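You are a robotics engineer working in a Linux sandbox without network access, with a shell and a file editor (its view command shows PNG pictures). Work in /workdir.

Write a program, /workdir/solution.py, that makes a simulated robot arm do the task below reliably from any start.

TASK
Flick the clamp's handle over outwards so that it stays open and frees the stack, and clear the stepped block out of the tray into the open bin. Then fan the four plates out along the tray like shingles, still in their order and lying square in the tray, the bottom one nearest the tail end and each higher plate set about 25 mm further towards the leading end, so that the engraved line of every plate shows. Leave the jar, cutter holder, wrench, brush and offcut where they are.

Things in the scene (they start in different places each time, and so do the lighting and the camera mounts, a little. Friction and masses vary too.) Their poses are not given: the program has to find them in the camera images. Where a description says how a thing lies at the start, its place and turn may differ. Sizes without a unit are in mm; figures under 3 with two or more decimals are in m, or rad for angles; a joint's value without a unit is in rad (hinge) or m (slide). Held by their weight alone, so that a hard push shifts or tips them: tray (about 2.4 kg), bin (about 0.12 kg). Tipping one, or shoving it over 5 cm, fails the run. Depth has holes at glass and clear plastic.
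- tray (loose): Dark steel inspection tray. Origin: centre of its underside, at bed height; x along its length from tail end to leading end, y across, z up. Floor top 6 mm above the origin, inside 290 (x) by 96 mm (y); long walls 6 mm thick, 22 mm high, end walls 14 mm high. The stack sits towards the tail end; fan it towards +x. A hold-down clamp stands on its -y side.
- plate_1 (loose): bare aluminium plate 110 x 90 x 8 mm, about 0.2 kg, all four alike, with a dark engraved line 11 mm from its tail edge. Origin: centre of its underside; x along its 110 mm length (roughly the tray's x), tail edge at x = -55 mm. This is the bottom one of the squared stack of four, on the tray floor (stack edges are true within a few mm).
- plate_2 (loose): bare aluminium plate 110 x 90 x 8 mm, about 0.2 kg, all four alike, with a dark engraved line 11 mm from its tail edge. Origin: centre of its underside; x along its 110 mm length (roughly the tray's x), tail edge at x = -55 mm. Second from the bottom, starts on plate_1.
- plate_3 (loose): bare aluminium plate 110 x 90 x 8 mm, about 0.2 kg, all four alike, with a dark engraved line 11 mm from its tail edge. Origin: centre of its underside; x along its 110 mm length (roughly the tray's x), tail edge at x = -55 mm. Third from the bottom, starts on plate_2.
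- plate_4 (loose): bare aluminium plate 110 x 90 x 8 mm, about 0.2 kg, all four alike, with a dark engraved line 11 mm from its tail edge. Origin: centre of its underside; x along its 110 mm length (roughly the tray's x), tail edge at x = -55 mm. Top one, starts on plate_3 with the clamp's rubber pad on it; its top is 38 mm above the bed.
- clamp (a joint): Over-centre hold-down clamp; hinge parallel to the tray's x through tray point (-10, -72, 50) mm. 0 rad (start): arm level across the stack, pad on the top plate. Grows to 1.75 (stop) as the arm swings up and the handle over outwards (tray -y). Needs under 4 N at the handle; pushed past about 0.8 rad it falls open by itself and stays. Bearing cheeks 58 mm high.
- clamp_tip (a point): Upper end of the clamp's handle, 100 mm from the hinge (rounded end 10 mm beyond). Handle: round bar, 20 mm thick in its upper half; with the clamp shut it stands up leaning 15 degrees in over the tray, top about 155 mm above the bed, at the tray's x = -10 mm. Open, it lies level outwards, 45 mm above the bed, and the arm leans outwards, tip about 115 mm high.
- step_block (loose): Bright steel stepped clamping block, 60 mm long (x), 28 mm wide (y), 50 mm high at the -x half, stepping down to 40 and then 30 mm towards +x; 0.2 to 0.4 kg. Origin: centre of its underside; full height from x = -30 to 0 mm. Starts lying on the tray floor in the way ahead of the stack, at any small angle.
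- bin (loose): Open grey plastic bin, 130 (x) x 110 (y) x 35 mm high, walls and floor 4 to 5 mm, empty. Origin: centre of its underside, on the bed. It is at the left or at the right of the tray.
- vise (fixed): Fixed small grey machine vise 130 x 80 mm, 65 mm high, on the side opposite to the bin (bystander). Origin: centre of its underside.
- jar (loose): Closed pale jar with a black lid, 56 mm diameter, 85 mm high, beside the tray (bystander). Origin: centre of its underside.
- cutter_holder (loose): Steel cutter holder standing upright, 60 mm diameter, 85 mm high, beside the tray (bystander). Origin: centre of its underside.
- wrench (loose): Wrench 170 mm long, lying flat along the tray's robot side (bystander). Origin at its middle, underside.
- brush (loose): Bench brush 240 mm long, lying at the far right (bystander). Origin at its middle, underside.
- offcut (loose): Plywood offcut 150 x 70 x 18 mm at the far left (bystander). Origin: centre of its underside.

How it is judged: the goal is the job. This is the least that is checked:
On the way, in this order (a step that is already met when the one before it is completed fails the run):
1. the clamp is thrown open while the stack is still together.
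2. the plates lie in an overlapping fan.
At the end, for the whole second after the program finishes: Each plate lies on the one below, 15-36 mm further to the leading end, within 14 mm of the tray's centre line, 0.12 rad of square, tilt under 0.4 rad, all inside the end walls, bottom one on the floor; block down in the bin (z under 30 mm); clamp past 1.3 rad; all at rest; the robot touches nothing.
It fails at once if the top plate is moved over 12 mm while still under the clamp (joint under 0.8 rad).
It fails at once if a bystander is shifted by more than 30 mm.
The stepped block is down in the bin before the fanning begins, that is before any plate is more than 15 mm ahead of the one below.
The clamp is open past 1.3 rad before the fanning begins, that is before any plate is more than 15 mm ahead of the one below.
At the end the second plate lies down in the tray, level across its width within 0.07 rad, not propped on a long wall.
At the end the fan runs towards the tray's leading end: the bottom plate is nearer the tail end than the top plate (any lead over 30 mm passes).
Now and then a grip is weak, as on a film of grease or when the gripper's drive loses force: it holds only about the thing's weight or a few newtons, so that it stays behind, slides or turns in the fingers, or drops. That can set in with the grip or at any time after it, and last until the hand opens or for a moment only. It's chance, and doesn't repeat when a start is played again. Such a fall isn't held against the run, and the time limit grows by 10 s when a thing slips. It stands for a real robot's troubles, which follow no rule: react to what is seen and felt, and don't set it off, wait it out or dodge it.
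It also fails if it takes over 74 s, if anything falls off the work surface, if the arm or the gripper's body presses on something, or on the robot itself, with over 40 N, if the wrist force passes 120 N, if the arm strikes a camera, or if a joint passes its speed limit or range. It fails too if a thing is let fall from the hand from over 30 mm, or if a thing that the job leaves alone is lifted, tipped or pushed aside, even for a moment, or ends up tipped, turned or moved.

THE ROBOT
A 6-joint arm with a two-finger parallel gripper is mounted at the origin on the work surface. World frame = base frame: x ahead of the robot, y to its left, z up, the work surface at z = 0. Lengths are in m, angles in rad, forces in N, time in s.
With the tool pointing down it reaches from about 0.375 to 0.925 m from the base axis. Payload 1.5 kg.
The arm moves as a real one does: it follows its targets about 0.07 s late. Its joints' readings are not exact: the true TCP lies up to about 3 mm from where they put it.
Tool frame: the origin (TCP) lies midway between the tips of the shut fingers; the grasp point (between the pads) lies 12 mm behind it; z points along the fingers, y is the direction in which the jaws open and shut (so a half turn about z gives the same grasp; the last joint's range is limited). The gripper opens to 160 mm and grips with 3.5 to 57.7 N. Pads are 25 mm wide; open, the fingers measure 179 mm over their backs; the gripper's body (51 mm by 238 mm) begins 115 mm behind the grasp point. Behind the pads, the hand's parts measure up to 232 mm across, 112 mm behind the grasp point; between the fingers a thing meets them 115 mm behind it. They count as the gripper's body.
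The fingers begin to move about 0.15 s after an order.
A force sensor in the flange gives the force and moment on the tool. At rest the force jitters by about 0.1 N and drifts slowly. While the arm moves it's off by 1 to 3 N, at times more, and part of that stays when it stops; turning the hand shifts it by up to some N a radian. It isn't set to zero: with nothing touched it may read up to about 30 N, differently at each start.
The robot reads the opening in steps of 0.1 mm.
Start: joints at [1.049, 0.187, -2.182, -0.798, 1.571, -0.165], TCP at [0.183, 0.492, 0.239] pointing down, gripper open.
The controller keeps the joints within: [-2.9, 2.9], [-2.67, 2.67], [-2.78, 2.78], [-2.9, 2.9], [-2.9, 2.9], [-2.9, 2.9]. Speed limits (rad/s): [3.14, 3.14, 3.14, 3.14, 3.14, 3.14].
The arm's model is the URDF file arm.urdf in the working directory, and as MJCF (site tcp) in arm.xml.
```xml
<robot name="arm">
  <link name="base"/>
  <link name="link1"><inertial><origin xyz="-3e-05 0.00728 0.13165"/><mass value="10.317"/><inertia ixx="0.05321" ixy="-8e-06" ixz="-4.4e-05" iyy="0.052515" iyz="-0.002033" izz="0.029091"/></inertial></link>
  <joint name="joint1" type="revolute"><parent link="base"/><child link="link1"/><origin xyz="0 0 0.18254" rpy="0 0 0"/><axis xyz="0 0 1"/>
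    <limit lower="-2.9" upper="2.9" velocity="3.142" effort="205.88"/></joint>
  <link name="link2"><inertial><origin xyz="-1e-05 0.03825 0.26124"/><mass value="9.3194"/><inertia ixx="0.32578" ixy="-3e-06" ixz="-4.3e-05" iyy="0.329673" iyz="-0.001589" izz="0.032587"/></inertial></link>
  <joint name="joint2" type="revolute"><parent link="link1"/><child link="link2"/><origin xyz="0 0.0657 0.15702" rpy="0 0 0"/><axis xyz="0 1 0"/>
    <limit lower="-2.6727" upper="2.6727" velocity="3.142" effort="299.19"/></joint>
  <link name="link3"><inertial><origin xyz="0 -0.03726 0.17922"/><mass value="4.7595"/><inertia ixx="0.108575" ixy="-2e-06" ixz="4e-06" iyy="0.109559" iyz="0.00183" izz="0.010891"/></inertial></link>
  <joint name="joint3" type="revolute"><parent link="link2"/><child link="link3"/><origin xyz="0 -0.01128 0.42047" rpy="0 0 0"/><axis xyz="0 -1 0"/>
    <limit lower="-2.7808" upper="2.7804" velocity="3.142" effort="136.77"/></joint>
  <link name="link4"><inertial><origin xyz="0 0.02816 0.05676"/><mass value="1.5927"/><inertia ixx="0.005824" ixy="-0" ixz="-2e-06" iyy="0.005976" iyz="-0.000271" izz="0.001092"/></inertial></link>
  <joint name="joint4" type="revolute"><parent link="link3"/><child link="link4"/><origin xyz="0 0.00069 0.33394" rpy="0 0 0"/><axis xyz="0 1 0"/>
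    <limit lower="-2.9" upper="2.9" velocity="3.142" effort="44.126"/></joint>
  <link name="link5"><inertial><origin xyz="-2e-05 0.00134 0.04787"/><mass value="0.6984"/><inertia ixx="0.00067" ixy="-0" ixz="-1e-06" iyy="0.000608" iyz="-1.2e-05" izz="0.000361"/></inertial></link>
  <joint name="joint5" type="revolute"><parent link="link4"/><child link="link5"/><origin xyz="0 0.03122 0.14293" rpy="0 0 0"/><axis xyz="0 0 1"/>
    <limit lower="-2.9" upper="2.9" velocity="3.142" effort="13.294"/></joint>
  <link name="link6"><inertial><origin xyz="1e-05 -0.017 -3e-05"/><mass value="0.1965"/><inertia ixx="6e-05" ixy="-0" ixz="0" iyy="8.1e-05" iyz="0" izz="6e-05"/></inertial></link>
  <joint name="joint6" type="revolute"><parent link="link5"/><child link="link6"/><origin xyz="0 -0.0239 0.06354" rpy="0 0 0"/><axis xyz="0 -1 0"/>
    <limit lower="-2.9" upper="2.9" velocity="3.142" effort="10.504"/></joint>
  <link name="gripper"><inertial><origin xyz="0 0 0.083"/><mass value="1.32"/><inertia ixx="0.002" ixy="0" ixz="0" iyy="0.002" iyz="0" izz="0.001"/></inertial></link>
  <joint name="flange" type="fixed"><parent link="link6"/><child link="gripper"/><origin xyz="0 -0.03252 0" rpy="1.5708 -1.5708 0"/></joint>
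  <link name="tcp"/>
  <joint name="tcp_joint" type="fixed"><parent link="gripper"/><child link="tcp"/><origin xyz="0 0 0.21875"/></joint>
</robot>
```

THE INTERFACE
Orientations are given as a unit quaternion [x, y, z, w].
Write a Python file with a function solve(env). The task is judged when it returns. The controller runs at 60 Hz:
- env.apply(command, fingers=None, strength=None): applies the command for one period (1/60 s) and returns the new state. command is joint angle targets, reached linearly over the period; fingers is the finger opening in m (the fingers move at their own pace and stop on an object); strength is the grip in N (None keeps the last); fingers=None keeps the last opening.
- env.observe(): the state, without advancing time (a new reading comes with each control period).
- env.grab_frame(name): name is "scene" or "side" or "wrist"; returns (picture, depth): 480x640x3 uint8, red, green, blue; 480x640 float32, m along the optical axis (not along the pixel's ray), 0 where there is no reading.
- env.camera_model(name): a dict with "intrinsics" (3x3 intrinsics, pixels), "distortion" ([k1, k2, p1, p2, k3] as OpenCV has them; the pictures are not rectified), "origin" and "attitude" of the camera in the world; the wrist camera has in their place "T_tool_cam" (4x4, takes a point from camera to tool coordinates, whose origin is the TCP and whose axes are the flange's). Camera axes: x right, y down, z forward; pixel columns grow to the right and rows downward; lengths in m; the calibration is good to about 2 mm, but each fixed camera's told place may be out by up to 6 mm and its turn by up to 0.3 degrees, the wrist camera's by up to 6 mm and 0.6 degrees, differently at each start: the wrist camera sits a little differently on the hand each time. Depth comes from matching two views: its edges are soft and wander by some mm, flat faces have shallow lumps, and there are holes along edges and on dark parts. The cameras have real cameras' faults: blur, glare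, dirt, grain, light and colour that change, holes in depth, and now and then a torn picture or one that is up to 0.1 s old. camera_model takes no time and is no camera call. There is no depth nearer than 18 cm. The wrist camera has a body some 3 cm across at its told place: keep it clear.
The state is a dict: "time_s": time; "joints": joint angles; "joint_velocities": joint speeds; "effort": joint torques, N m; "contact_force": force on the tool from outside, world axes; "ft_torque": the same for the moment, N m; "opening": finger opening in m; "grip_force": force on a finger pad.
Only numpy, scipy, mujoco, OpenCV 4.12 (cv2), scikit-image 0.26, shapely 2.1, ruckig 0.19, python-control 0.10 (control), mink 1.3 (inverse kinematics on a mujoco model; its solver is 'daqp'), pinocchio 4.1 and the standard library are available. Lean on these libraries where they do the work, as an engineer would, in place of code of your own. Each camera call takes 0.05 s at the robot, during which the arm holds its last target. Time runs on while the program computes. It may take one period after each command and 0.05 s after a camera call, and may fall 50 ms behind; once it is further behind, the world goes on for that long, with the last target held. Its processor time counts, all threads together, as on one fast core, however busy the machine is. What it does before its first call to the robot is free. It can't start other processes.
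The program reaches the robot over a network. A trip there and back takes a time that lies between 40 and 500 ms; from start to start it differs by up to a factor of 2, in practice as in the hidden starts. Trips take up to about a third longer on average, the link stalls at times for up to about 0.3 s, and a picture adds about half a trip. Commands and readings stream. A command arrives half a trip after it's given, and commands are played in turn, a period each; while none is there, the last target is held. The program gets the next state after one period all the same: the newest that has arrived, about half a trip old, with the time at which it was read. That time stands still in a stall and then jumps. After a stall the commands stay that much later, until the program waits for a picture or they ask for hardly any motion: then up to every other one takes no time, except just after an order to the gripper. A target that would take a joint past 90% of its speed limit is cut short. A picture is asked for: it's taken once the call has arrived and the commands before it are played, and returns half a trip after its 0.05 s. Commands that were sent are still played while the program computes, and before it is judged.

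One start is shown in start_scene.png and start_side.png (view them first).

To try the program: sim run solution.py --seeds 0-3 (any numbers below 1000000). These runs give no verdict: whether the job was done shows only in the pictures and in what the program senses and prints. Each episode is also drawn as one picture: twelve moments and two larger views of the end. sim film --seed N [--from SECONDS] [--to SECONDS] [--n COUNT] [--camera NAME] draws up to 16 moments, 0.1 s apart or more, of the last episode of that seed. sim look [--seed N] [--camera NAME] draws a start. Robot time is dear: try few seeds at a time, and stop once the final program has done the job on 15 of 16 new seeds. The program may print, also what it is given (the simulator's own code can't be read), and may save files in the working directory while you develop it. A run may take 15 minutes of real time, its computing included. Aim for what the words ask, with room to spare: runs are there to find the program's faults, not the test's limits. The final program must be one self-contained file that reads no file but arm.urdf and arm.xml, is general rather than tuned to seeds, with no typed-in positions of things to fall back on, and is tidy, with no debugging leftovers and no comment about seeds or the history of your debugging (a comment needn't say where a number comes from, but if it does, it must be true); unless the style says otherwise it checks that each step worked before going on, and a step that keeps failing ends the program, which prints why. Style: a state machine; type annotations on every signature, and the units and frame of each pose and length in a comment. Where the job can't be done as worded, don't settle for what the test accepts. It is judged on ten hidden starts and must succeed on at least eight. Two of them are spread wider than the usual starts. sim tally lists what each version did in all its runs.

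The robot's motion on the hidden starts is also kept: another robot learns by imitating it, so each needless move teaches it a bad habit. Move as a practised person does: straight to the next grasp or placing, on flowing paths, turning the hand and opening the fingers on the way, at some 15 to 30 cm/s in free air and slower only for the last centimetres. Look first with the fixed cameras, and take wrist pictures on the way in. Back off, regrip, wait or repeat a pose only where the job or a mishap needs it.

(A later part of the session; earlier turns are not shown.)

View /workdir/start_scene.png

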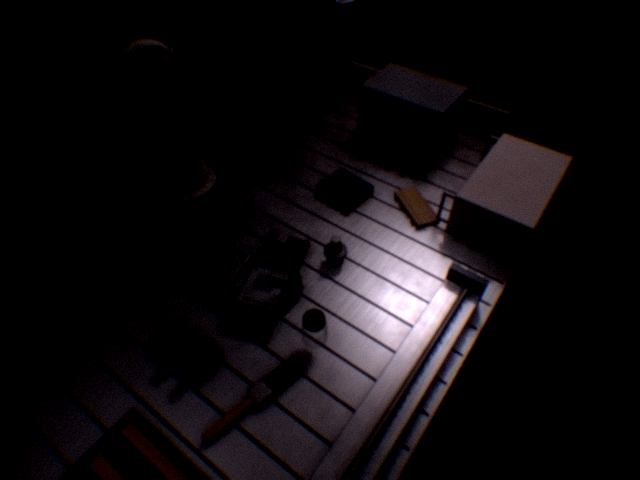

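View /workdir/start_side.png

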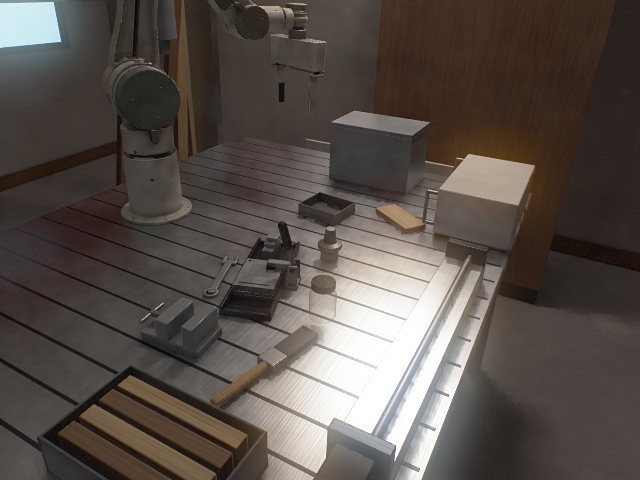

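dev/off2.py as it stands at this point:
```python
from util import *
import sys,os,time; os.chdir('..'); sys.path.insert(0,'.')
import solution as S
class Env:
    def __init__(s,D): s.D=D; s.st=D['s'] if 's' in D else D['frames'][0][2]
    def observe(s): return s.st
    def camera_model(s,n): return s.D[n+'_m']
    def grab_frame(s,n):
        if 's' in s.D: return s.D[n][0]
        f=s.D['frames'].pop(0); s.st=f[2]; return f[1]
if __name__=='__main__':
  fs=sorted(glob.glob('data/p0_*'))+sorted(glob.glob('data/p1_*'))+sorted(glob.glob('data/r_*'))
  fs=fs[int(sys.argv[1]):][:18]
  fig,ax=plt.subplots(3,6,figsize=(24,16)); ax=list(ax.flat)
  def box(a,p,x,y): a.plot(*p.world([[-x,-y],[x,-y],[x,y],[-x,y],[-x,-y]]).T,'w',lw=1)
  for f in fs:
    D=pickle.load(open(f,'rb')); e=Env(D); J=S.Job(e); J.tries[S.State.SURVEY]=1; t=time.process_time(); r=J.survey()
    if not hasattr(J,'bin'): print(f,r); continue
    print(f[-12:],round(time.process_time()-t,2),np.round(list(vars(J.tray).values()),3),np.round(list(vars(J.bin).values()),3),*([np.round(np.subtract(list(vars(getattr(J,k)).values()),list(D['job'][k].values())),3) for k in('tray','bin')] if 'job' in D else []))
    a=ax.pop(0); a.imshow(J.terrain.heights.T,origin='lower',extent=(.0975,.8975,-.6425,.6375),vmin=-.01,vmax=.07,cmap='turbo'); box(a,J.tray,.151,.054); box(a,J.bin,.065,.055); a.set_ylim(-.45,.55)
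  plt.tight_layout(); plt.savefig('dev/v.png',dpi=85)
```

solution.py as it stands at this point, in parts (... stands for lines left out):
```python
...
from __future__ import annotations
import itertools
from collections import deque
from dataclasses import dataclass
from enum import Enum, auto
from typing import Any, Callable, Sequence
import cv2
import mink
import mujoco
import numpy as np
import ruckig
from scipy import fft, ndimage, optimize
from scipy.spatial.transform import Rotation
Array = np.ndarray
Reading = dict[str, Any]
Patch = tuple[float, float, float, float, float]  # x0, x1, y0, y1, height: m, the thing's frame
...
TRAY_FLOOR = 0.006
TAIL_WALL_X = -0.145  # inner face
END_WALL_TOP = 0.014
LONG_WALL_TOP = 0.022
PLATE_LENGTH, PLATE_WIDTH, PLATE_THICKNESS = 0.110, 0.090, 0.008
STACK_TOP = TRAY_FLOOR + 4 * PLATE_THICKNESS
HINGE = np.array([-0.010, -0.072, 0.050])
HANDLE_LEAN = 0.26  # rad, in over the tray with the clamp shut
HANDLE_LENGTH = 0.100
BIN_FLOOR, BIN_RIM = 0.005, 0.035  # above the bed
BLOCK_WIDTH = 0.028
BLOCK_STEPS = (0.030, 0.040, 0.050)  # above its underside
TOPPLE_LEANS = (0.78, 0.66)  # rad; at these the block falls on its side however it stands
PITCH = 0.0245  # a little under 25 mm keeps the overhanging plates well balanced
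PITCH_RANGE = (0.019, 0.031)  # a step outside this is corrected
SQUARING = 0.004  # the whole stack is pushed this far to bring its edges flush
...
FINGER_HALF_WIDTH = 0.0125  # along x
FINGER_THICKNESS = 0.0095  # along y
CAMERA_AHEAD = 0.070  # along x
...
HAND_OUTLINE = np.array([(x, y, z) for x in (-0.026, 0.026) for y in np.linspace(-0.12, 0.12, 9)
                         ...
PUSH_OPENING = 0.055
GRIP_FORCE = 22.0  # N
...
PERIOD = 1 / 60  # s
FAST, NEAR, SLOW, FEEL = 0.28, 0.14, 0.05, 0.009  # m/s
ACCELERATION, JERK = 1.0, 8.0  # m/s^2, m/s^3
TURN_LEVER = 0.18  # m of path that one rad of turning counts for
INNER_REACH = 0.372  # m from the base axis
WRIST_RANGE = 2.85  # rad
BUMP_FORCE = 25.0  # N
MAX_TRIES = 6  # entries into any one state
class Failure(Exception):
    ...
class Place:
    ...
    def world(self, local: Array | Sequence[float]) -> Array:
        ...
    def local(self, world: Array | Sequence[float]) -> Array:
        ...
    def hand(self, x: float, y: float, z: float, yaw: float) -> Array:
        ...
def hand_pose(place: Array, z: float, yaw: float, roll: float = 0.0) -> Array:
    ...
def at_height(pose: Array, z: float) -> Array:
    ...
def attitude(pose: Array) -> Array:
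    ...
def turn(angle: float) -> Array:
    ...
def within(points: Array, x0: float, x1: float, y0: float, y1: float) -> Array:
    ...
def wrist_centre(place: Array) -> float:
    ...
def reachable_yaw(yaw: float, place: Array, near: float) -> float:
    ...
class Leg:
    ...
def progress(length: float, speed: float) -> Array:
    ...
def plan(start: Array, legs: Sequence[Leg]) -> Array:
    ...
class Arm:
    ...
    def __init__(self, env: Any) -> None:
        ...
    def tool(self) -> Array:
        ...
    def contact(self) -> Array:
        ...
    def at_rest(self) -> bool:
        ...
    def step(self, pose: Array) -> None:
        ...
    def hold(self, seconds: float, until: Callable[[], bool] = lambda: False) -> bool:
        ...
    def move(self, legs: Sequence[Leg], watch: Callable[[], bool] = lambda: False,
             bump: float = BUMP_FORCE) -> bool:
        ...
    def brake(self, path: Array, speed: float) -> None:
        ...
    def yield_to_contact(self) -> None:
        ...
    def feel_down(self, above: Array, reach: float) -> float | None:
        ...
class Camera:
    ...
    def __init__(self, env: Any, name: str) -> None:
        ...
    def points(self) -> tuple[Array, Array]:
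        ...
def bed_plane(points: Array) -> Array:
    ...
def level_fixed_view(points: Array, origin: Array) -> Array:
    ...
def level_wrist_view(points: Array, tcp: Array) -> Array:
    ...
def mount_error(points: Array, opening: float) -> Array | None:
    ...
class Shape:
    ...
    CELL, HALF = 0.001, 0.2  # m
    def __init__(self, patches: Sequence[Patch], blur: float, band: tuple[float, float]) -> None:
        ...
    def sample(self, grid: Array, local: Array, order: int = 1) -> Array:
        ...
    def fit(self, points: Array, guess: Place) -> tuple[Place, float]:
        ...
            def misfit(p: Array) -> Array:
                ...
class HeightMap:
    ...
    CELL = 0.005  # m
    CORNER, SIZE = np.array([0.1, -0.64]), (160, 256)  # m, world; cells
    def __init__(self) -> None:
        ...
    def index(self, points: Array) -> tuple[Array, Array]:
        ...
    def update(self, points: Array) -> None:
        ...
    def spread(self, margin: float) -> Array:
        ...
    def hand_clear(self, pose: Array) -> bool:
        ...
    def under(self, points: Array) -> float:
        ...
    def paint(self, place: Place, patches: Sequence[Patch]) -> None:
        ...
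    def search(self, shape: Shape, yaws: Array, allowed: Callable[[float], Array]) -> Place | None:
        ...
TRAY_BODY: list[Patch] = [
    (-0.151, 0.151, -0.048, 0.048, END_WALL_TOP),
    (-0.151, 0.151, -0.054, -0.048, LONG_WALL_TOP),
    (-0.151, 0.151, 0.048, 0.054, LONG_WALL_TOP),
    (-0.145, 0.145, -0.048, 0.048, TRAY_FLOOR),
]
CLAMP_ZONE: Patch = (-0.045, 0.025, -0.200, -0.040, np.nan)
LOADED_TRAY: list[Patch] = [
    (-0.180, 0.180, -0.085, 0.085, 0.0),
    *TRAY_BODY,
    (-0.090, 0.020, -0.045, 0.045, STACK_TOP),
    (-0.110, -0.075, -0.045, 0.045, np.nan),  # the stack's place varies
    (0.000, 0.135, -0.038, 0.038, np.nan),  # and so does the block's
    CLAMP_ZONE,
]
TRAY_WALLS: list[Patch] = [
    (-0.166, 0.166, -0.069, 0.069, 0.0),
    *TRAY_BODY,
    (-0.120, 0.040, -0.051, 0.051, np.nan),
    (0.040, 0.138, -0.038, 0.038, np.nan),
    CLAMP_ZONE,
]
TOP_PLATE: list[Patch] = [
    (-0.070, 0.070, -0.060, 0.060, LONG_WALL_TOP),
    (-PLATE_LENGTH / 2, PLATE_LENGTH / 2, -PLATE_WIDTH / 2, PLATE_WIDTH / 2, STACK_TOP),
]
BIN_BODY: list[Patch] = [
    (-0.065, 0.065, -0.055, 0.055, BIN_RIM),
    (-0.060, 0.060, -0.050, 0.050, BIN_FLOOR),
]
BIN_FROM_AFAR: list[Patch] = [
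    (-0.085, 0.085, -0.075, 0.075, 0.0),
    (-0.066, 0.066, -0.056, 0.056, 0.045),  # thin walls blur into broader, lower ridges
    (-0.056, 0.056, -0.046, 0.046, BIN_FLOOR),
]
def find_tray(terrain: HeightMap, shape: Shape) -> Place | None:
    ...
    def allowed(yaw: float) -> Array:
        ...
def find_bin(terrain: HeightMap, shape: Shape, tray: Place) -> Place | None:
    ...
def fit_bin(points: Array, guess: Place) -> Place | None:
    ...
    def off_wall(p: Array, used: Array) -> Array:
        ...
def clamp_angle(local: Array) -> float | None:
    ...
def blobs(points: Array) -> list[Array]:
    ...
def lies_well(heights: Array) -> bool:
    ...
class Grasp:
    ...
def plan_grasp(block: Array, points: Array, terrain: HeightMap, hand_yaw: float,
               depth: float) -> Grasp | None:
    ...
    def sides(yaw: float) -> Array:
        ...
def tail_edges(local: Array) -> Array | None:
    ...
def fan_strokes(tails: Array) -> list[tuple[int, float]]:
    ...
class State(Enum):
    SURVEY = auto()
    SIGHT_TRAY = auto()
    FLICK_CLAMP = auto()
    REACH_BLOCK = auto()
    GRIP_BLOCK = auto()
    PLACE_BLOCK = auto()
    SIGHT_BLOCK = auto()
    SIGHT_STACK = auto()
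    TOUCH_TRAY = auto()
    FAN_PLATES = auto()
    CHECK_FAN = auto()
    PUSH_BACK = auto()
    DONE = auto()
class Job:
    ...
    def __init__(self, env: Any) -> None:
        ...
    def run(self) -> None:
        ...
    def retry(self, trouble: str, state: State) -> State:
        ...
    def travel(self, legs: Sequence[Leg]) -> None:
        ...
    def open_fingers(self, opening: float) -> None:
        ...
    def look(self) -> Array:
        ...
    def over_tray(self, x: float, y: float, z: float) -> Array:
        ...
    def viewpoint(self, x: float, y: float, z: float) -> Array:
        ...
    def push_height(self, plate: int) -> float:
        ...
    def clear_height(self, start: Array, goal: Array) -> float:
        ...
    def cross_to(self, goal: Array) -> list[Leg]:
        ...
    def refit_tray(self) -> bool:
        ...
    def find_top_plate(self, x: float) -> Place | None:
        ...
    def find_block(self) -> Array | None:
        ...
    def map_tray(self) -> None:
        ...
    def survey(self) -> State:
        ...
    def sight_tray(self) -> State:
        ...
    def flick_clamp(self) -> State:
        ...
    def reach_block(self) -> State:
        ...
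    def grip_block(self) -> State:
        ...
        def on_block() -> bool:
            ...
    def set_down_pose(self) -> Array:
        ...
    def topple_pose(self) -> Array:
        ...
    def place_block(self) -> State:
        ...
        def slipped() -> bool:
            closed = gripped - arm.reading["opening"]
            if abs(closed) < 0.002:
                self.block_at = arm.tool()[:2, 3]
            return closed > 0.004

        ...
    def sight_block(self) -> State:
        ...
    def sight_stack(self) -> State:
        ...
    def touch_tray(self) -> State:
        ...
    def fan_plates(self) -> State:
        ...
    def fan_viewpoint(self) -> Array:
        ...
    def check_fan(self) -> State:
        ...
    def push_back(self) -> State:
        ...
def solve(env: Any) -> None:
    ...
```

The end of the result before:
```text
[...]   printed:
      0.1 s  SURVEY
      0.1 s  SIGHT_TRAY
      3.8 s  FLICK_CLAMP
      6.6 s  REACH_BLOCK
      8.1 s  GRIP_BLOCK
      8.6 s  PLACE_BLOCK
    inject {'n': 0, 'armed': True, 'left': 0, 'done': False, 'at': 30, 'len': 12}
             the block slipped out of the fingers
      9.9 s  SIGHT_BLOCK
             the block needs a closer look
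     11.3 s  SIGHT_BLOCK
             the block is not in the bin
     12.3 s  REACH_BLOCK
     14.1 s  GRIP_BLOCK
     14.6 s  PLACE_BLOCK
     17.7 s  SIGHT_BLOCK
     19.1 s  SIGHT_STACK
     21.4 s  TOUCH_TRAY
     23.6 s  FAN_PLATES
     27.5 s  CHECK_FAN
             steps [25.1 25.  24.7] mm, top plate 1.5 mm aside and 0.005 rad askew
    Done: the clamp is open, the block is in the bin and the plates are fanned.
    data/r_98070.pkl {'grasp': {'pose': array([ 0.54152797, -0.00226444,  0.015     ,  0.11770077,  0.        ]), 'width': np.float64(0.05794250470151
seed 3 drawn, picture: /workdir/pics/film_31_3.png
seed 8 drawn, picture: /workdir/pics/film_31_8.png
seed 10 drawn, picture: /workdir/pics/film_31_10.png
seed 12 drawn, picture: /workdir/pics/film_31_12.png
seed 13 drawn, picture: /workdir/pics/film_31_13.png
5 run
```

```bash
cd /workdir; sed -i 's/            if abs(closed) < 0.002:/            if closed < 0.002 and arm.reading["grip_force"] > 0.5:/' solution.py; cd dev; cat > off8.py <<'E'
from off2 import *
for f in sorted(glob.glob('data/r_*')):
    D=pickle.load(open(f,'rb'))
    if 'grasp' not in D['job']: continue
    D0=list(D['frames'])
    J=S.Job(Env(D)); J.tries[S.State.SURVEY]=1; m0=J.cameras['wrist'].mount[:3,3].copy(); J.survey(); J.arm.hold=lambda *a:0; J.arm.move=lambda *a,**k:True
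    t0=J.tray; J.sight_tray(); ag=J.tray_walls.fit(J.view[J.view[:,2]<.027],J.tray)[1]; J.flick_clamp(); ag2=J.tray_walls.fit(J.view[J.view[:,2]<.027],J.tray)[1]
    c=J.tray.local(J.terrain.cells); b=J.find_block(); L=J.tray.local(J.view)
    sp=L-S.HINGE; r=np.hypot(sp[:,1],sp[:,2]); n=((abs(sp[:,0])<.012)&(r>.085)&(r<.115)&(sp[:,2]>-.015)&(sp[:,1]<.05)).sum()
    print(f[-9:],np.round(list(vars(J.tray).values()),2),np.round(list(vars(J.bin).values()),2),'agree %.2f %.2f'%(ag,ag2),'clamp %.2f %d top %.3f'%(S.clamp_angle(L),n,np.nanmax(J.terrain.heights[S.within(c,-.2,.2,-.2,.12)])),'tail %.3f'%J.tails[0],len(b),((m0-J.cameras['wrist'].mount[:3,3])*1e3).round(1)[:2],D['job'].get('z_offset'))
E
export OMP_NUM_THREADS=1 OPENBLAS_NUM_THREADS=1; python off8.py; cd ..; awk 'length>100{print FILENAME":"FNR": "length}' solution.py; sed -n '/^class Job/,$p' solution.py
```

```text
95079.pkl [0.55 0.08 1.37] [0.36 0.24 2.88] agree 0.93 0.94 clamp 1.66 325 top 0.125 tail -0.094 1297 [-1.   0.4] -0.000520660608344126
95127.pkl [ 0.44 -0.1   1.2 ] [ 0.35 -0.38  2.89] agree 0.91 0.92 clamp 1.66 302 top 0.125 tail -0.098 1260 [-5.4  3.8] -0.00022639059066744717
95654.pkl [ 0.56 -0.07  1.19] [ 0.44 -0.33  3.02] agree 0.92 0.94 clamp 1.67 311 top 0.125 tail -0.084 1314 [-4.   3.3] -0.0005121654935387899
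95820.pkl [ 0.41 -0.07  1.49] [0.36 0.29 3.07] agree 0.91 0.94 clamp 1.66 335 top 0.125 tail -0.084 1318 [-1.4  3.4] -0.0002406772069323774
95933.pkl [ 0.46 -0.07  1.97] [0.31 0.37 2.81] agree 0.92 0.93 clamp 1.66 325 top 0.125 tail -0.097 1237 [-3.3 -2.4] -0.0006454169412397504
95969.pkl [0.51 0.03 1.3 ] [ 0.36 -0.24  0.1 ] agree 0.93 0.92 clamp 1.66 303 top 0.125 tail -0.093 1230 [-4.  -2.2] -0.00047878440726344985
96287.pkl [0.47 0.09 1.41] [ 0.36 -0.31  0.18] agree 0.89 0.91 clamp 1.66 320 top 0.125 tail -0.102 1258 [3.5 3.1] -0.0003241331441919352
96304.pkl [0.55 0.15 1.32] [0.33 0.3  0.1 ] agree 0.93 0.93 clamp 1.66 333 top 0.144 tail -0.096 1323 [1.6 1. ] -0.0005639967760478707
96408.pkl [ 0.6  -0.01  1.82] [0.45 0.38 2.95] agree 0.92 0.92 clamp 1.66 347 top 0.125 tail -0.089 1293 [-0.3  4.2] -0.0007662652143764718
97264.pkl [0.5  0.12 1.25] [0.41 0.37 2.94] agree 0.91 0.93 clamp 1.66 325 top 0.125 tail -0.088 1348 [1.1 2. ] -0.0003181796612035052
97507.pkl [ 0.51 -0.1   1.66] [0.44 0.32 2.94] agree 0.93 0.94 clamp 1.66 318 top 0.125 tail -0.101 1362 [-0.4  1.8] -0.0005575344165572264
97584.pkl [ 0.56 -0.04  1.25] [ 0.48  0.34 -0.04] agree 0.94 0.92 clamp 1.66 317 top 0.125 tail -0.088 1260 [-4.9  2.7] -0.0004449407457060243
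98070.pkl [ 0.52 -0.08  1.39] [0.46 0.28 0.4 ] agree 0.92 0.92 clamp 1.66 337 top 0.125 tail -0.100 1350 [-0.6  5. ] 0.0008665814604323138
98984.pkl [ 0.49 -0.04  1.83] [ 0.48 -0.42  2.78] agree 0.93 0.93 clamp 1.66 310 top 0.125 tail -0.086 1342 [-2.  -0.1] -0.0004700253753711862
solution.py:204: 106
solution.py:447: 101
solution.py:450: 102
solution.py:482: 104
solution.py:571: 101
solution.py:582: 101
solution.py:596: 106
solution.py:668: 101
solution.py:779: 102
solution.py:892: 105
solution.py:909: 101
solution.py:933: 104
solution.py:940: 105
solution.py:966: 103
solution.py:1076: 102
solution.py:1084: 101
class Job:
    """One method per state; each does its step, checks it and names the next state."""

    tray: Place
    bin: Place
    view: Array  # the latest wrist view: points in m, world
    faces: Array  # the same without the smear at depth edges
    block_at: Array  # m, world x and y: where the block was last seen or felt
    grasp: Grasp
    tails: Array  # m, tray x of the plates' tail edges, bottom one first
    strokes: list[tuple[int, float]]  # as fan_strokes gives them
    z_offset: float  # m, the joints' reading of the TCP's height less its true height

    def __init__(self, env: Any) -> None:
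        self.loaded_tray = Shape(LOADED_TRAY, 0.004, (0.0, 0.04))
        self.tray_walls = Shape(TRAY_WALLS, 0.002, (0.0, LONG_WALL_TOP))
        self.top_plate = Shape(TOP_PLATE, 0.0015, (STACK_TOP - 0.008, STACK_TOP - 0.002))
        self.bin_shape = Shape(BIN_FROM_AFAR, 0.005, (0.0, 0.02))
        self.terrain = HeightMap()
        self.cameras = {name: Camera(env, name) for name in ("scene", "side", "wrist")}
        self.arm = Arm(env)
        self.tries = dict.fromkeys(State, 0)
        self.trouble = ""
        self.block_dropped = False  # it left the hand other than by being set down
        self.block_missed = False  # the last search for it showed nothing
        self.block_upended = False  # it stands on an end or on its steps

    def run(self) -> None:
        """Steps through the states until the job is done; raises Failure otherwise."""
        state = State.SURVEY
        while state is not State.DONE:
            self.tries[state] += 1
            limit = 2 * MAX_TRIES if state is State.SIGHT_BLOCK else MAX_TRIES
            if self.tries[state] > limit:
                raise Failure(f"{state.name} was tried {limit} times; last trouble: {self.trouble}")
            print(f"{self.arm.reading['time_s']:5.1f} s  {state.name}")
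            state = getattr(self, state.name.lower())()

    def retry(self, trouble: str, state: State) -> State:
        """Notes what went wrong and passes on the state that deals with it."""
        self.trouble = trouble
        print(f"         {trouble}")
        return state

    # Moves and looks that the states share.

    def travel(self, legs: Sequence[Leg]) -> None:
        """A move on which nothing should resist."""
        if not self.arm.move(legs):
            raise Failure(f"the hand met resistance at {np.round(self.arm.pose[:3], 3)}")

    def open_fingers(self, opening: float) -> None:
        """Opens the fingers (m) and waits until they have let go."""
        self.arm.opening = opening
        if not self.arm.hold(1.5, lambda: self.arm.reading["opening"] > opening - 0.008):
            raise Failure("the fingers do not open")

    def look(self) -> Array:
        """Takes a wrist view once the hand is at rest: points in m, world, without the fingers."""
        arm = self.arm
        arm.hold(0.7, arm.at_rest)
        points, on_face = self.cameras["wrist"].points()
        arm.reading = arm.env.observe()
        half = arm.reading["opening"] / 2 + 0.035
        keep = (points[:, 2] > 0.025) | ~within(points, -0.04, 0.025, -half, half)
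        tool = arm.tool()
        self.view = level_wrist_view(points[keep] @ tool[:3, :3].T + tool[:3, 3], tool[:3, 3])
        self.faces = self.view[on_face[keep]]
        return self.view

    def over_tray(self, x: float, y: float, z: float) -> Array:
        """Hand pose at x, y, z (m, tray frame) with the jaws across the tray."""
        tail = self.tray.world([TAIL_WALL_X, 0.0])
        return self.tray.hand(x, y, z, reachable_yaw(self.tray.yaw, tail, self.tray.yaw))

    def viewpoint(self, x: float, y: float, z: float) -> Array:
        """As over_tray, but x and y (m, tray frame) place the wrist camera."""
        pose = self.over_tray(x, y, z)
        pose[:2] -= turn(pose[3]) @ [CAMERA_AHEAD, 0.0]
        return pose

    def push_height(self, plate: int) -> float:
        """TCP height (m, world) that clears what is under a plate (0 = bottom) and meets its edge."""
        return TRAY_FLOOR + plate * PLATE_THICKNESS + 0.003 + self.z_offset

    def clear_height(self, start: Array, goal: Array) -> float:
        """Greatest height (m) of the things that the fingers pass between two places (m, world)."""
        line = np.linspace(start[:2], goal[:2], 100)
        return float(self.terrain.spread(0.04)[self.terrain.index(line)].max())

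    def cross_to(self, goal: Array) -> list[Leg]:
        """Legs that take the empty hand to a hand pose, over whatever is in between."""
        start = self.arm.pose
        height = max(self.clear_height(start, goal) + 0.03, 0.075)  # the map lacks the block
        legs = [Leg(goal, FAST)]
        if goal[2] < height:
            legs.insert(0, Leg(at_height(goal, height), FAST, 0.04))
        if start[2] < height:
            rise = max(height, goal[2])
            legs.insert(0, Leg(at_height(start, rise), FAST, rise - height + 0.025))
        return legs

    # What the latest wrist view shows.

    def refit_tray(self) -> bool:
        """Refines the tray's place; False if the view does not agree with it."""
        tray, agree = self.tray_walls.fit(self.view[self.view[:, 2] < 0.027], self.tray)
        if agree > 0.75:
            self.tray = tray
        return agree > 0.75

    def find_top_plate(self, x: float) -> Place | None:
        """The top plate's place, searched for around x (m, tray frame)."""
        low = self.view[self.view[:, 2] < STACK_TOP + 0.006]
        top = self.tray.local(low[low[:, 2] > STACK_TOP - 0.004])
        top = top[within(top, x - 0.09, x + 0.09, -0.04, 0.04)]
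        if len(top) < 500:
            return None
        guess = self.tray.world([np.percentile(top[:, 0], [2, 98]).mean(), 0.0])
        plate, agree = self.top_plate.fit(low, Place(*guess, self.tray.yaw))
        return plate if agree > 0.85 else None

    def find_block(self) -> Array | None:
        """The block's points (m, world): the lump above the height map that is nearest block_at."""
        near = self.faces[np.linalg.norm(self.faces[:, :2] - self.block_at, axis=1) < 0.25]
        ground = self.terrain.spread(0.005)[self.terrain.index(near)]
        return min(blobs(near[(near[:, 2] > ground + 0.012) & (near[:, 2] < 0.11)]), default=None,
                   key=lambda blob: np.linalg.norm(blob[:, :2].mean(axis=0) - self.block_at))

    def map_tray(self) -> None:
        """Enters the tray in the height map as it is with the clamp open and without the block."""
        self.terrain.paint(self.tray, [(-0.16, 0.16, -0.10, 0.065, 0.0)])
        self.terrain.update(self.faces)
        stack = (self.tails[3], self.tails[3] + PLATE_LENGTH, -0.048, 0.048, STACK_TOP)
        clamp_arm = (-0.022, 0.002, -0.095, -0.065, 0.125)
        self.terrain.paint(self.tray, [*TRAY_BODY, stack, clamp_arm])

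    # The states.

    def survey(self) -> State:
        """Finds tray and bin from afar, and trues the wrist camera on the open fingers."""
        wrist, tool = self.cameras["wrist"], self.arm.tool()
        fixed = self.cameras["scene" if self.tries[State.SURVEY] % 2 else "side"]
        far, far_faces = fixed.points()
        near, near_faces = wrist.points()
        error = mount_error(near, self.arm.reading["opening"])
        if error is None:
            return self.retry("the fingertips do not show in the wrist picture", State.SURVEY)
        wrist.mount[:3, 3] -= error
        near = (near[near_faces & (near[:, 2] > 0.1)] - error) @ tool[:3, :3].T + tool[:3, 3]
        near = level_wrist_view(near, tool[:3, 3])[::2]
        far = level_fixed_view(far[far_faces], fixed.mount[:3, 3])
        hand = (np.linalg.norm(far[:, :2] - tool[:2, 3], axis=1) < 0.15) & (far[:, 2] > 0.1)
        far = far[~hand & (far[:, 2] < 0.3)]
        self.terrain.update(far)
        self.terrain.update(near)

        tray = find_tray(self.terrain, self.loaded_tray)
        if tray is None:
            return self.retry("no tray with a shut clamp is to be seen", State.SURVEY)
        self.tray = self.loaded_tray.fit(far[far[:, 2] < 0.05], tray)[0]
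        place = find_bin(self.terrain, self.bin_shape, self.tray)
        if place is None:
            return self.retry("no bin is to be seen", State.SURVEY)
        self.bin = fit_bin(np.vstack([far, near]), place) or place
        return State.SIGHT_TRAY

    def sight_tray(self) -> State:
        """Brings the shut fingers in beside the handle's top and measures the tray from there."""
        self.arm.opening = 0.0
        self.travel([Leg(self.over_tray(HINGE[0], 0.015, 0.185), FAST)])
        self.look()
        self.terrain.update(self.faces)
        if not self.refit_tray():
            self.tray = find_tray(self.terrain, self.loaded_tray) or self.tray
            return self.retry("the tray's walls do not match the wrist picture", State.SIGHT_TRAY)
        return State.FLICK_CLAMP

    def flick_clamp(self) -> State:
        """Sweeps the handle outwards past its dead centre, then swings on towards the block."""
        x, z = HINGE[0], 0.118  # m, tray frame
        self.travel([Leg(self.over_tray(x, 0.0, z), FAST, 0.035),
                     Leg(self.over_tray(x, -0.125, z), NEAR, 0.004),
                     Leg(self.over_tray(x, -0.125, 0.16), FAST, 0.025),
                     Leg(self.viewpoint(0.065, -0.015, 0.155), FAST)])
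        for _ in range(3):
            angle = clamp_angle(self.tray.local(self.look()))
            if angle is not None and angle > 1.4:
                break
        else:
            self.travel([Leg(at_height(self.arm.pose, 0.185), FAST)])
            return self.retry(f"the clamp is not seen open (angle {angle})", State.SIGHT_TRAY)
        self.refit_tray()
        # The fingers hide the stack's tail end from here, so its leading edge places it.
        local = self.tray.local(self.faces)
        top = local[within(local, -0.10, 0.042, -0.04, 0.04) & (np.abs(local[:, 2] - STACK_TOP) < 0.003)]
        if len(top) < 200:
            raise Failure("the stack is not to be seen in the tray")
        self.tails = np.full(4, np.percentile(top[:, 0], 98) - PLATE_LENGTH)
        self.map_tray()
        self.block_at = self.tray.world([(self.tails[3] + PLATE_LENGTH - TAIL_WALL_X) / 2, 0.0])
        return State.REACH_BLOCK

    def reach_block(self) -> State:
        """Brings the open fingers down around the block, as the latest view shows it."""
        arm, block = self.arm, self.find_block()
        if block is None:
            return self.retry("the block is not to be seen", State.SIGHT_BLOCK)
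        self.block_at = block[:, :2].mean(axis=0)
        depth = 0.025 if self.block_upended else 0.038
        grasp = plan_grasp(block, self.faces, self.terrain, arm.pose[3], depth)
        if grasp is None:
            return self.retry("there is no room for the fingers beside the block", State.SIGHT_BLOCK)
        self.grasp, arm.opening = grasp, grasp.opening
        above = at_height(grasp.pose, block[:, 2].max() + 0.03)
        if not arm.move([Leg(above, FAST, 0.02), Leg(grasp.pose, 0.11)], bump=14.0):
            return self.retry("a finger met something on the way to the block", State.SIGHT_BLOCK)
        return State.GRIP_BLOCK

    def grip_block(self) -> State:
        """Closes the fingers and feels whether they have the block firmly."""
        arm = self.arm

        def on_block() -> bool:
            return arm.reading["opening"] > BLOCK_WIDTH - 0.004

        arm.opening = 0.0
        if arm.hold(1.0, lambda: on_block() and arm.reading["grip_force"] > 0.6 * GRIP_FORCE):
            return State.PLACE_BLOCK
        weak = on_block()
        self.open_fingers(self.grasp.opening)
        if weak:
            return self.retry("the grip is weak", State.GRIP_BLOCK)
        return self.retry("the fingers did not close on the block", State.SIGHT_BLOCK)

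    def set_down_pose(self) -> Array:
        """Hand pose that stands the held block in the middle of the bin, the hand clear of all else."""
        centre = np.array([self.bin.x, self.bin.y])
        if self.grasp.width > 0.04:  # the opened fingers need the bin's length
            yaws = self.bin.yaw + np.pi / 2 + np.pi * np.arange(-3, 3)
        else:
            yaws = self.over_tray(0.0, 0.0, 0.0)[3] + np.radians(np.arange(-180, 181, 10))
        yaws = yaws[np.abs(yaws - wrist_centre(centre)) < WRIST_RANGE]
        turning = np.abs(yaws - self.arm.pose[3]) + 1.1 * np.abs(yaws - self.over_tray(0.0, 0.0, 0.0)[3])
        for yaw in yaws[np.argsort(turning)]:
            pose = hand_pose(centre, BIN_FLOOR + self.grasp.hang + 0.001, yaw)
            if self.terrain.hand_clear(pose):
                return pose
        raise Failure("there is no room for the hand over the bin")

    def topple_pose(self) -> Array:
        """Hand pose that leans the held block on one edge in the bin, ready to fall on its side."""
        centre = np.array([self.bin.x, self.bin.y])
        hang, half = self.grasp.hang, BLOCK_WIDTH / 2
        near = np.clip(self.arm.pose[3], wrist_centre(centre) - 1.0, wrist_centre(centre) + 1.0)
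        # The arm has most room when the hand leans away from its base.
        ways = [turn(self.bin.yaw + k * np.pi / 2)[:, 0] for k in range(4)]
        ways = sorted(ways, key=lambda way: -way @ centre)[:3]
        for lean, way in itertools.product(TOPPLE_LEANS, ways):
            along = hang * np.sin(lean) - half * np.cos(lean) - 0.015  # m from the bin's middle
            z = BIN_FLOOR + hang * np.cos(lean) + half * np.sin(lean) + 0.002
            heading = np.arctan2(way[1], way[0])
            yaw = reachable_yaw(heading + np.pi / 2, centre, near)
            pose = hand_pose(centre + along * way, z, yaw, lean * np.sin(yaw - heading))
            if self.terrain.hand_clear(at_height(pose, z - 0.006)):
                return pose
        raise Failure("there is no room to lay the block on its side in the bin")

    def place_block(self) -> State:
        """Carries the block over and sets it down on the bin's floor, on its side if it is upended."""
        arm, start, gripped = self.arm, self.arm.pose, self.arm.reading["opening"]
        topple = self.block_upended and abs(gripped - BLOCK_WIDTH) < 0.004
        goal = self.topple_pose() if topple else self.set_down_pose()

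        def slipped() -> bool:
            closed = gripped - arm.reading["opening"]
            if closed < 0.002 and arm.reading["grip_force"] > 0.5:
                self.block_at = arm.tool()[:2, 3]
            return closed > 0.004

        # High enough for a block that has slid down to the fingertips.
        height = max(self.clear_height(start, goal), BIN_RIM) + self.grasp.hang + 0.045
        height = max(height, start[2] + 0.025)
        over = hand_pose(goal, height, goal[3])
        legs = [Leg(at_height(start, height), FAST, 0.035), Leg(over, FAST, 0.03)]
        if topple:
            legs.append(Leg(at_height(goal, height), NEAR, 0.03))
        legs += [Leg(at_height(goal, goal[2] + 0.010), NEAR, 0.006), Leg(goal, SLOW)]
        arrived = arm.move(legs, watch=slipped, bump=16.0)
        if arrived and topple:
            arm.move([Leg(at_height(goal, goal[2] - 0.008), 2 * FEEL)], bump=3.0)
        self.block_dropped = slipped() and arm.hold(0.4, lambda: arm.reading["opening"] < 0.02)
        if self.block_dropped:
            arm.opening = self.grasp.opening
            return self.retry("the block slipped out of the fingers", State.SIGHT_BLOCK)
        if not arrived and (slipped() or np.linalg.norm(arm.pose[:2] - goal[:2]) > 0.01):
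            return self.retry("the block shifted or met something on the way", State.PLACE_BLOCK)
        self.open_fingers(max(self.grasp.opening, arm.reading["opening"] + 0.014))
        if topple:
            out = arm.pose - 0.05 * np.append(attitude(arm.pose)[:, 2], [0.0, 0.0])
            self.travel([Leg(out, 0.08, 0.01), Leg(hand_pose(goal, 0.12, goal[3]), NEAR)])
        return State.SIGHT_BLOCK

    def sight_block(self) -> State:
        """Rises to see where the block lies: in the bin, or somewhere to be picked up from."""
        arm = self.arm
        # The camera sees what is ahead of the fingers, so they draw back from the place.
        spot = self.block_at - turn(arm.pose[3]) @ [0.065 if self.block_dropped else 0.03, 0.0]
        height = 0.22 if self.block_missed else max(0.12, self.clear_height(spot, spot) + 0.03)
        yaw = reachable_yaw(arm.pose[3], spot, arm.pose[3])
        self.travel(self.cross_to(hand_pose(spot, height, yaw)))
        self.look()
        self.bin = fit_bin(self.faces, self.bin) or self.bin
        self.terrain.paint(self.bin, BIN_BODY)
        block = self.find_block()
        if block is None:
            self.block_at, self.block_missed = spot, True
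            return self.retry("the block is not to be seen", State.SIGHT_BLOCK)
        self.block_at = block[:, :2].mean(axis=0)
        from_hand = Place(*arm.pose[:2], yaw).local(self.block_at)
        if self.block_missed or not within(from_hand, 0.015, 0.15, -0.09, 0.09):
            self.block_dropped, self.block_missed = True, False
            return self.retry("the block needs a closer look", State.SIGHT_BLOCK)
        self.block_upended = not lies_well(block[:, 2] - self.terrain.under(block))
        if within(self.bin.local(block), *BIN_BODY[0][:4]).mean() < 0.95:
            return self.retry("the block is not in the bin", State.REACH_BLOCK)
        if self.block_upended:
            return self.retry("the block does not lie down in the bin", State.REACH_BLOCK)
        return State.SIGHT_STACK

    def sight_stack(self) -> State:
        """Goes to just behind and above the stack and measures it from there."""
        self.arm.opening = PUSH_OPENING
        self.travel(self.cross_to(self.viewpoint(self.tails[3] + 0.05, 0.0, 0.08)))
        self.look()
        self.refit_tray()
        plate = self.find_top_plate(self.tails[3] + PLATE_LENGTH / 2)
        if plate is None:
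            return self.retry("the top plate does not match the wrist picture", State.SIGHT_STACK)
        self.tails = np.full(4, self.tray.local([plate.x, plate.y])[0] - PLATE_LENGTH / 2)
        return State.TOUCH_TRAY

    def touch_tray(self) -> State:
        """Sets the fingertips down behind the stack, which gives their true height."""
        tail = self.tails[0]
        x = tail - FINGER_HALF_WIDTH - 0.007 - 0.002 * (self.tries[State.TOUCH_TRAY] - 1)
        if x - FINGER_HALF_WIDTH > TAIL_WALL_X + 0.004:
            level = TRAY_FLOOR
            self.strokes = [(0, tail + SQUARING)] + fan_strokes(self.tails + SQUARING)
        else:  # no room on the floor: the wall's top serves, and the stack stays as it is
            level, x = END_WALL_TOP, min(x, TAIL_WALL_X)
            self.strokes = fan_strokes(self.tails)
        touch = self.arm.feel_down(self.over_tray(x, 0.0, level + 0.005), 0.011)
        if touch is None or abs(touch - level) > 0.0045:
            return self.retry(f"the tray was not felt at its height (z {touch})", State.SIGHT_STACK)
        self.z_offset = touch - level
        return State.FAN_PLATES

    def fan_plates(self) -> State:
        """Pushes on the tail edges stroke by stroke, climbing from plate to plate in between."""
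        legs = []
        x = self.tray.local(self.arm.pose[:2])[0]
        if self.arm.pose[2] > STACK_TOP:  # a correction, which starts from the viewpoint
            x = self.tails[self.strokes[0][0]:].min() - FINGER_HALF_WIDTH - 0.007
            legs.append(Leg(self.over_tray(x, 0.0, STACK_TOP + 0.012), FAST, 0.005))
        for plate, goal in self.strokes:
            z = self.push_height(plate)
            legs.append(Leg(self.over_tray(x, 0.0, z), SLOW, 0.0015))
            legs.append(Leg(self.over_tray(goal - FINGER_HALF_WIDTH, 0.0, z), SLOW, 0.0002))
            x = goal - FINGER_HALF_WIDTH - 0.002  # eases off, so that climbing lifts no plate
        legs.append(Leg(self.over_tray(x - 0.008, 0.0, STACK_TOP + 0.025), NEAR, 0.02))
        self.travel(legs + [Leg(self.fan_viewpoint(), FAST)])
        return State.CHECK_FAN

    def fan_viewpoint(self) -> Array:
        """Hand pose from which the whole fan shows."""
        return self.viewpoint(self.tails[0] + 0.07, 0.0, 0.115)

    def check_fan(self) -> State:
        """Measures the fan; a fault must show in two pictures before the plates are touched again."""
        for _ in range(2):
            tails = tail_edges(self.tray.local(self.look()))
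            plate = None if tails is None else self.find_top_plate(tails[3] + PLATE_LENGTH / 2)
            if plate is None:
                continue
            steps = np.diff(tails)
            aside, skew = self.tray.local([plate.x, plate.y])[1], plate.yaw - self.tray.yaw
            report = (f"steps {np.round(steps * 1000, 1)} mm, top plate {aside * 1000:.1f} mm aside "
                      f"and {skew:.3f} rad askew")
            if PITCH_RANGE[0] <= steps.min() and steps.max() <= PITCH_RANGE[1]:
                if abs(aside) < 0.012 and abs(skew) < 0.10:
                    print(f"         {report}")
                    return State.DONE
        if plate is None:
            return self.retry("the plates do not show as flat steps", State.CHECK_FAN)
        self.tails, self.strokes = tails, fan_strokes(tails)
        if steps.max() > PITCH_RANGE[1]:
            return self.retry(f"a step is too long: {report}", State.PUSH_BACK)
        if self.strokes:
            return self.retry(f"a step is too short: {report}", State.FAN_PLATES)
        raise Failure(f"the fan is not square in the tray: {report}")

    def push_back(self) -> State:
        """Shortens the lowest overlong step by pushing on the leading edges."""
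        plate = 1 + int(np.argmax(np.diff(self.tails) > PITCH_RANGE[1]))
        reach = PLATE_LENGTH + FINGER_HALF_WIDTH
        start, goal = self.tails.max() + reach + 0.008, self.tails[plate - 1] + PITCH + reach
        z, above = self.push_height(plate), STACK_TOP + 0.025
        self.travel([Leg(self.over_tray(start, 0.0, above), FAST, 0.01),
                     Leg(self.over_tray(start, 0.0, z), SLOW, 0.0015),
                     Leg(self.over_tray(goal, 0.0, z), SLOW),
                     Leg(self.over_tray(goal + 0.008, 0.0, above), NEAR, 0.005),
                     Leg(self.fan_viewpoint(), FAST)])
        return State.CHECK_FAN


def solve(env: Any) -> None:
    """Does the job, or prints why it had to stop."""
    try:
        Job(env).run()
        print("Done: the clamp is open, the block is in the bin and the plates are fanned.")
    except Failure as failure:
        print(f"Stopped: {failure}")
```

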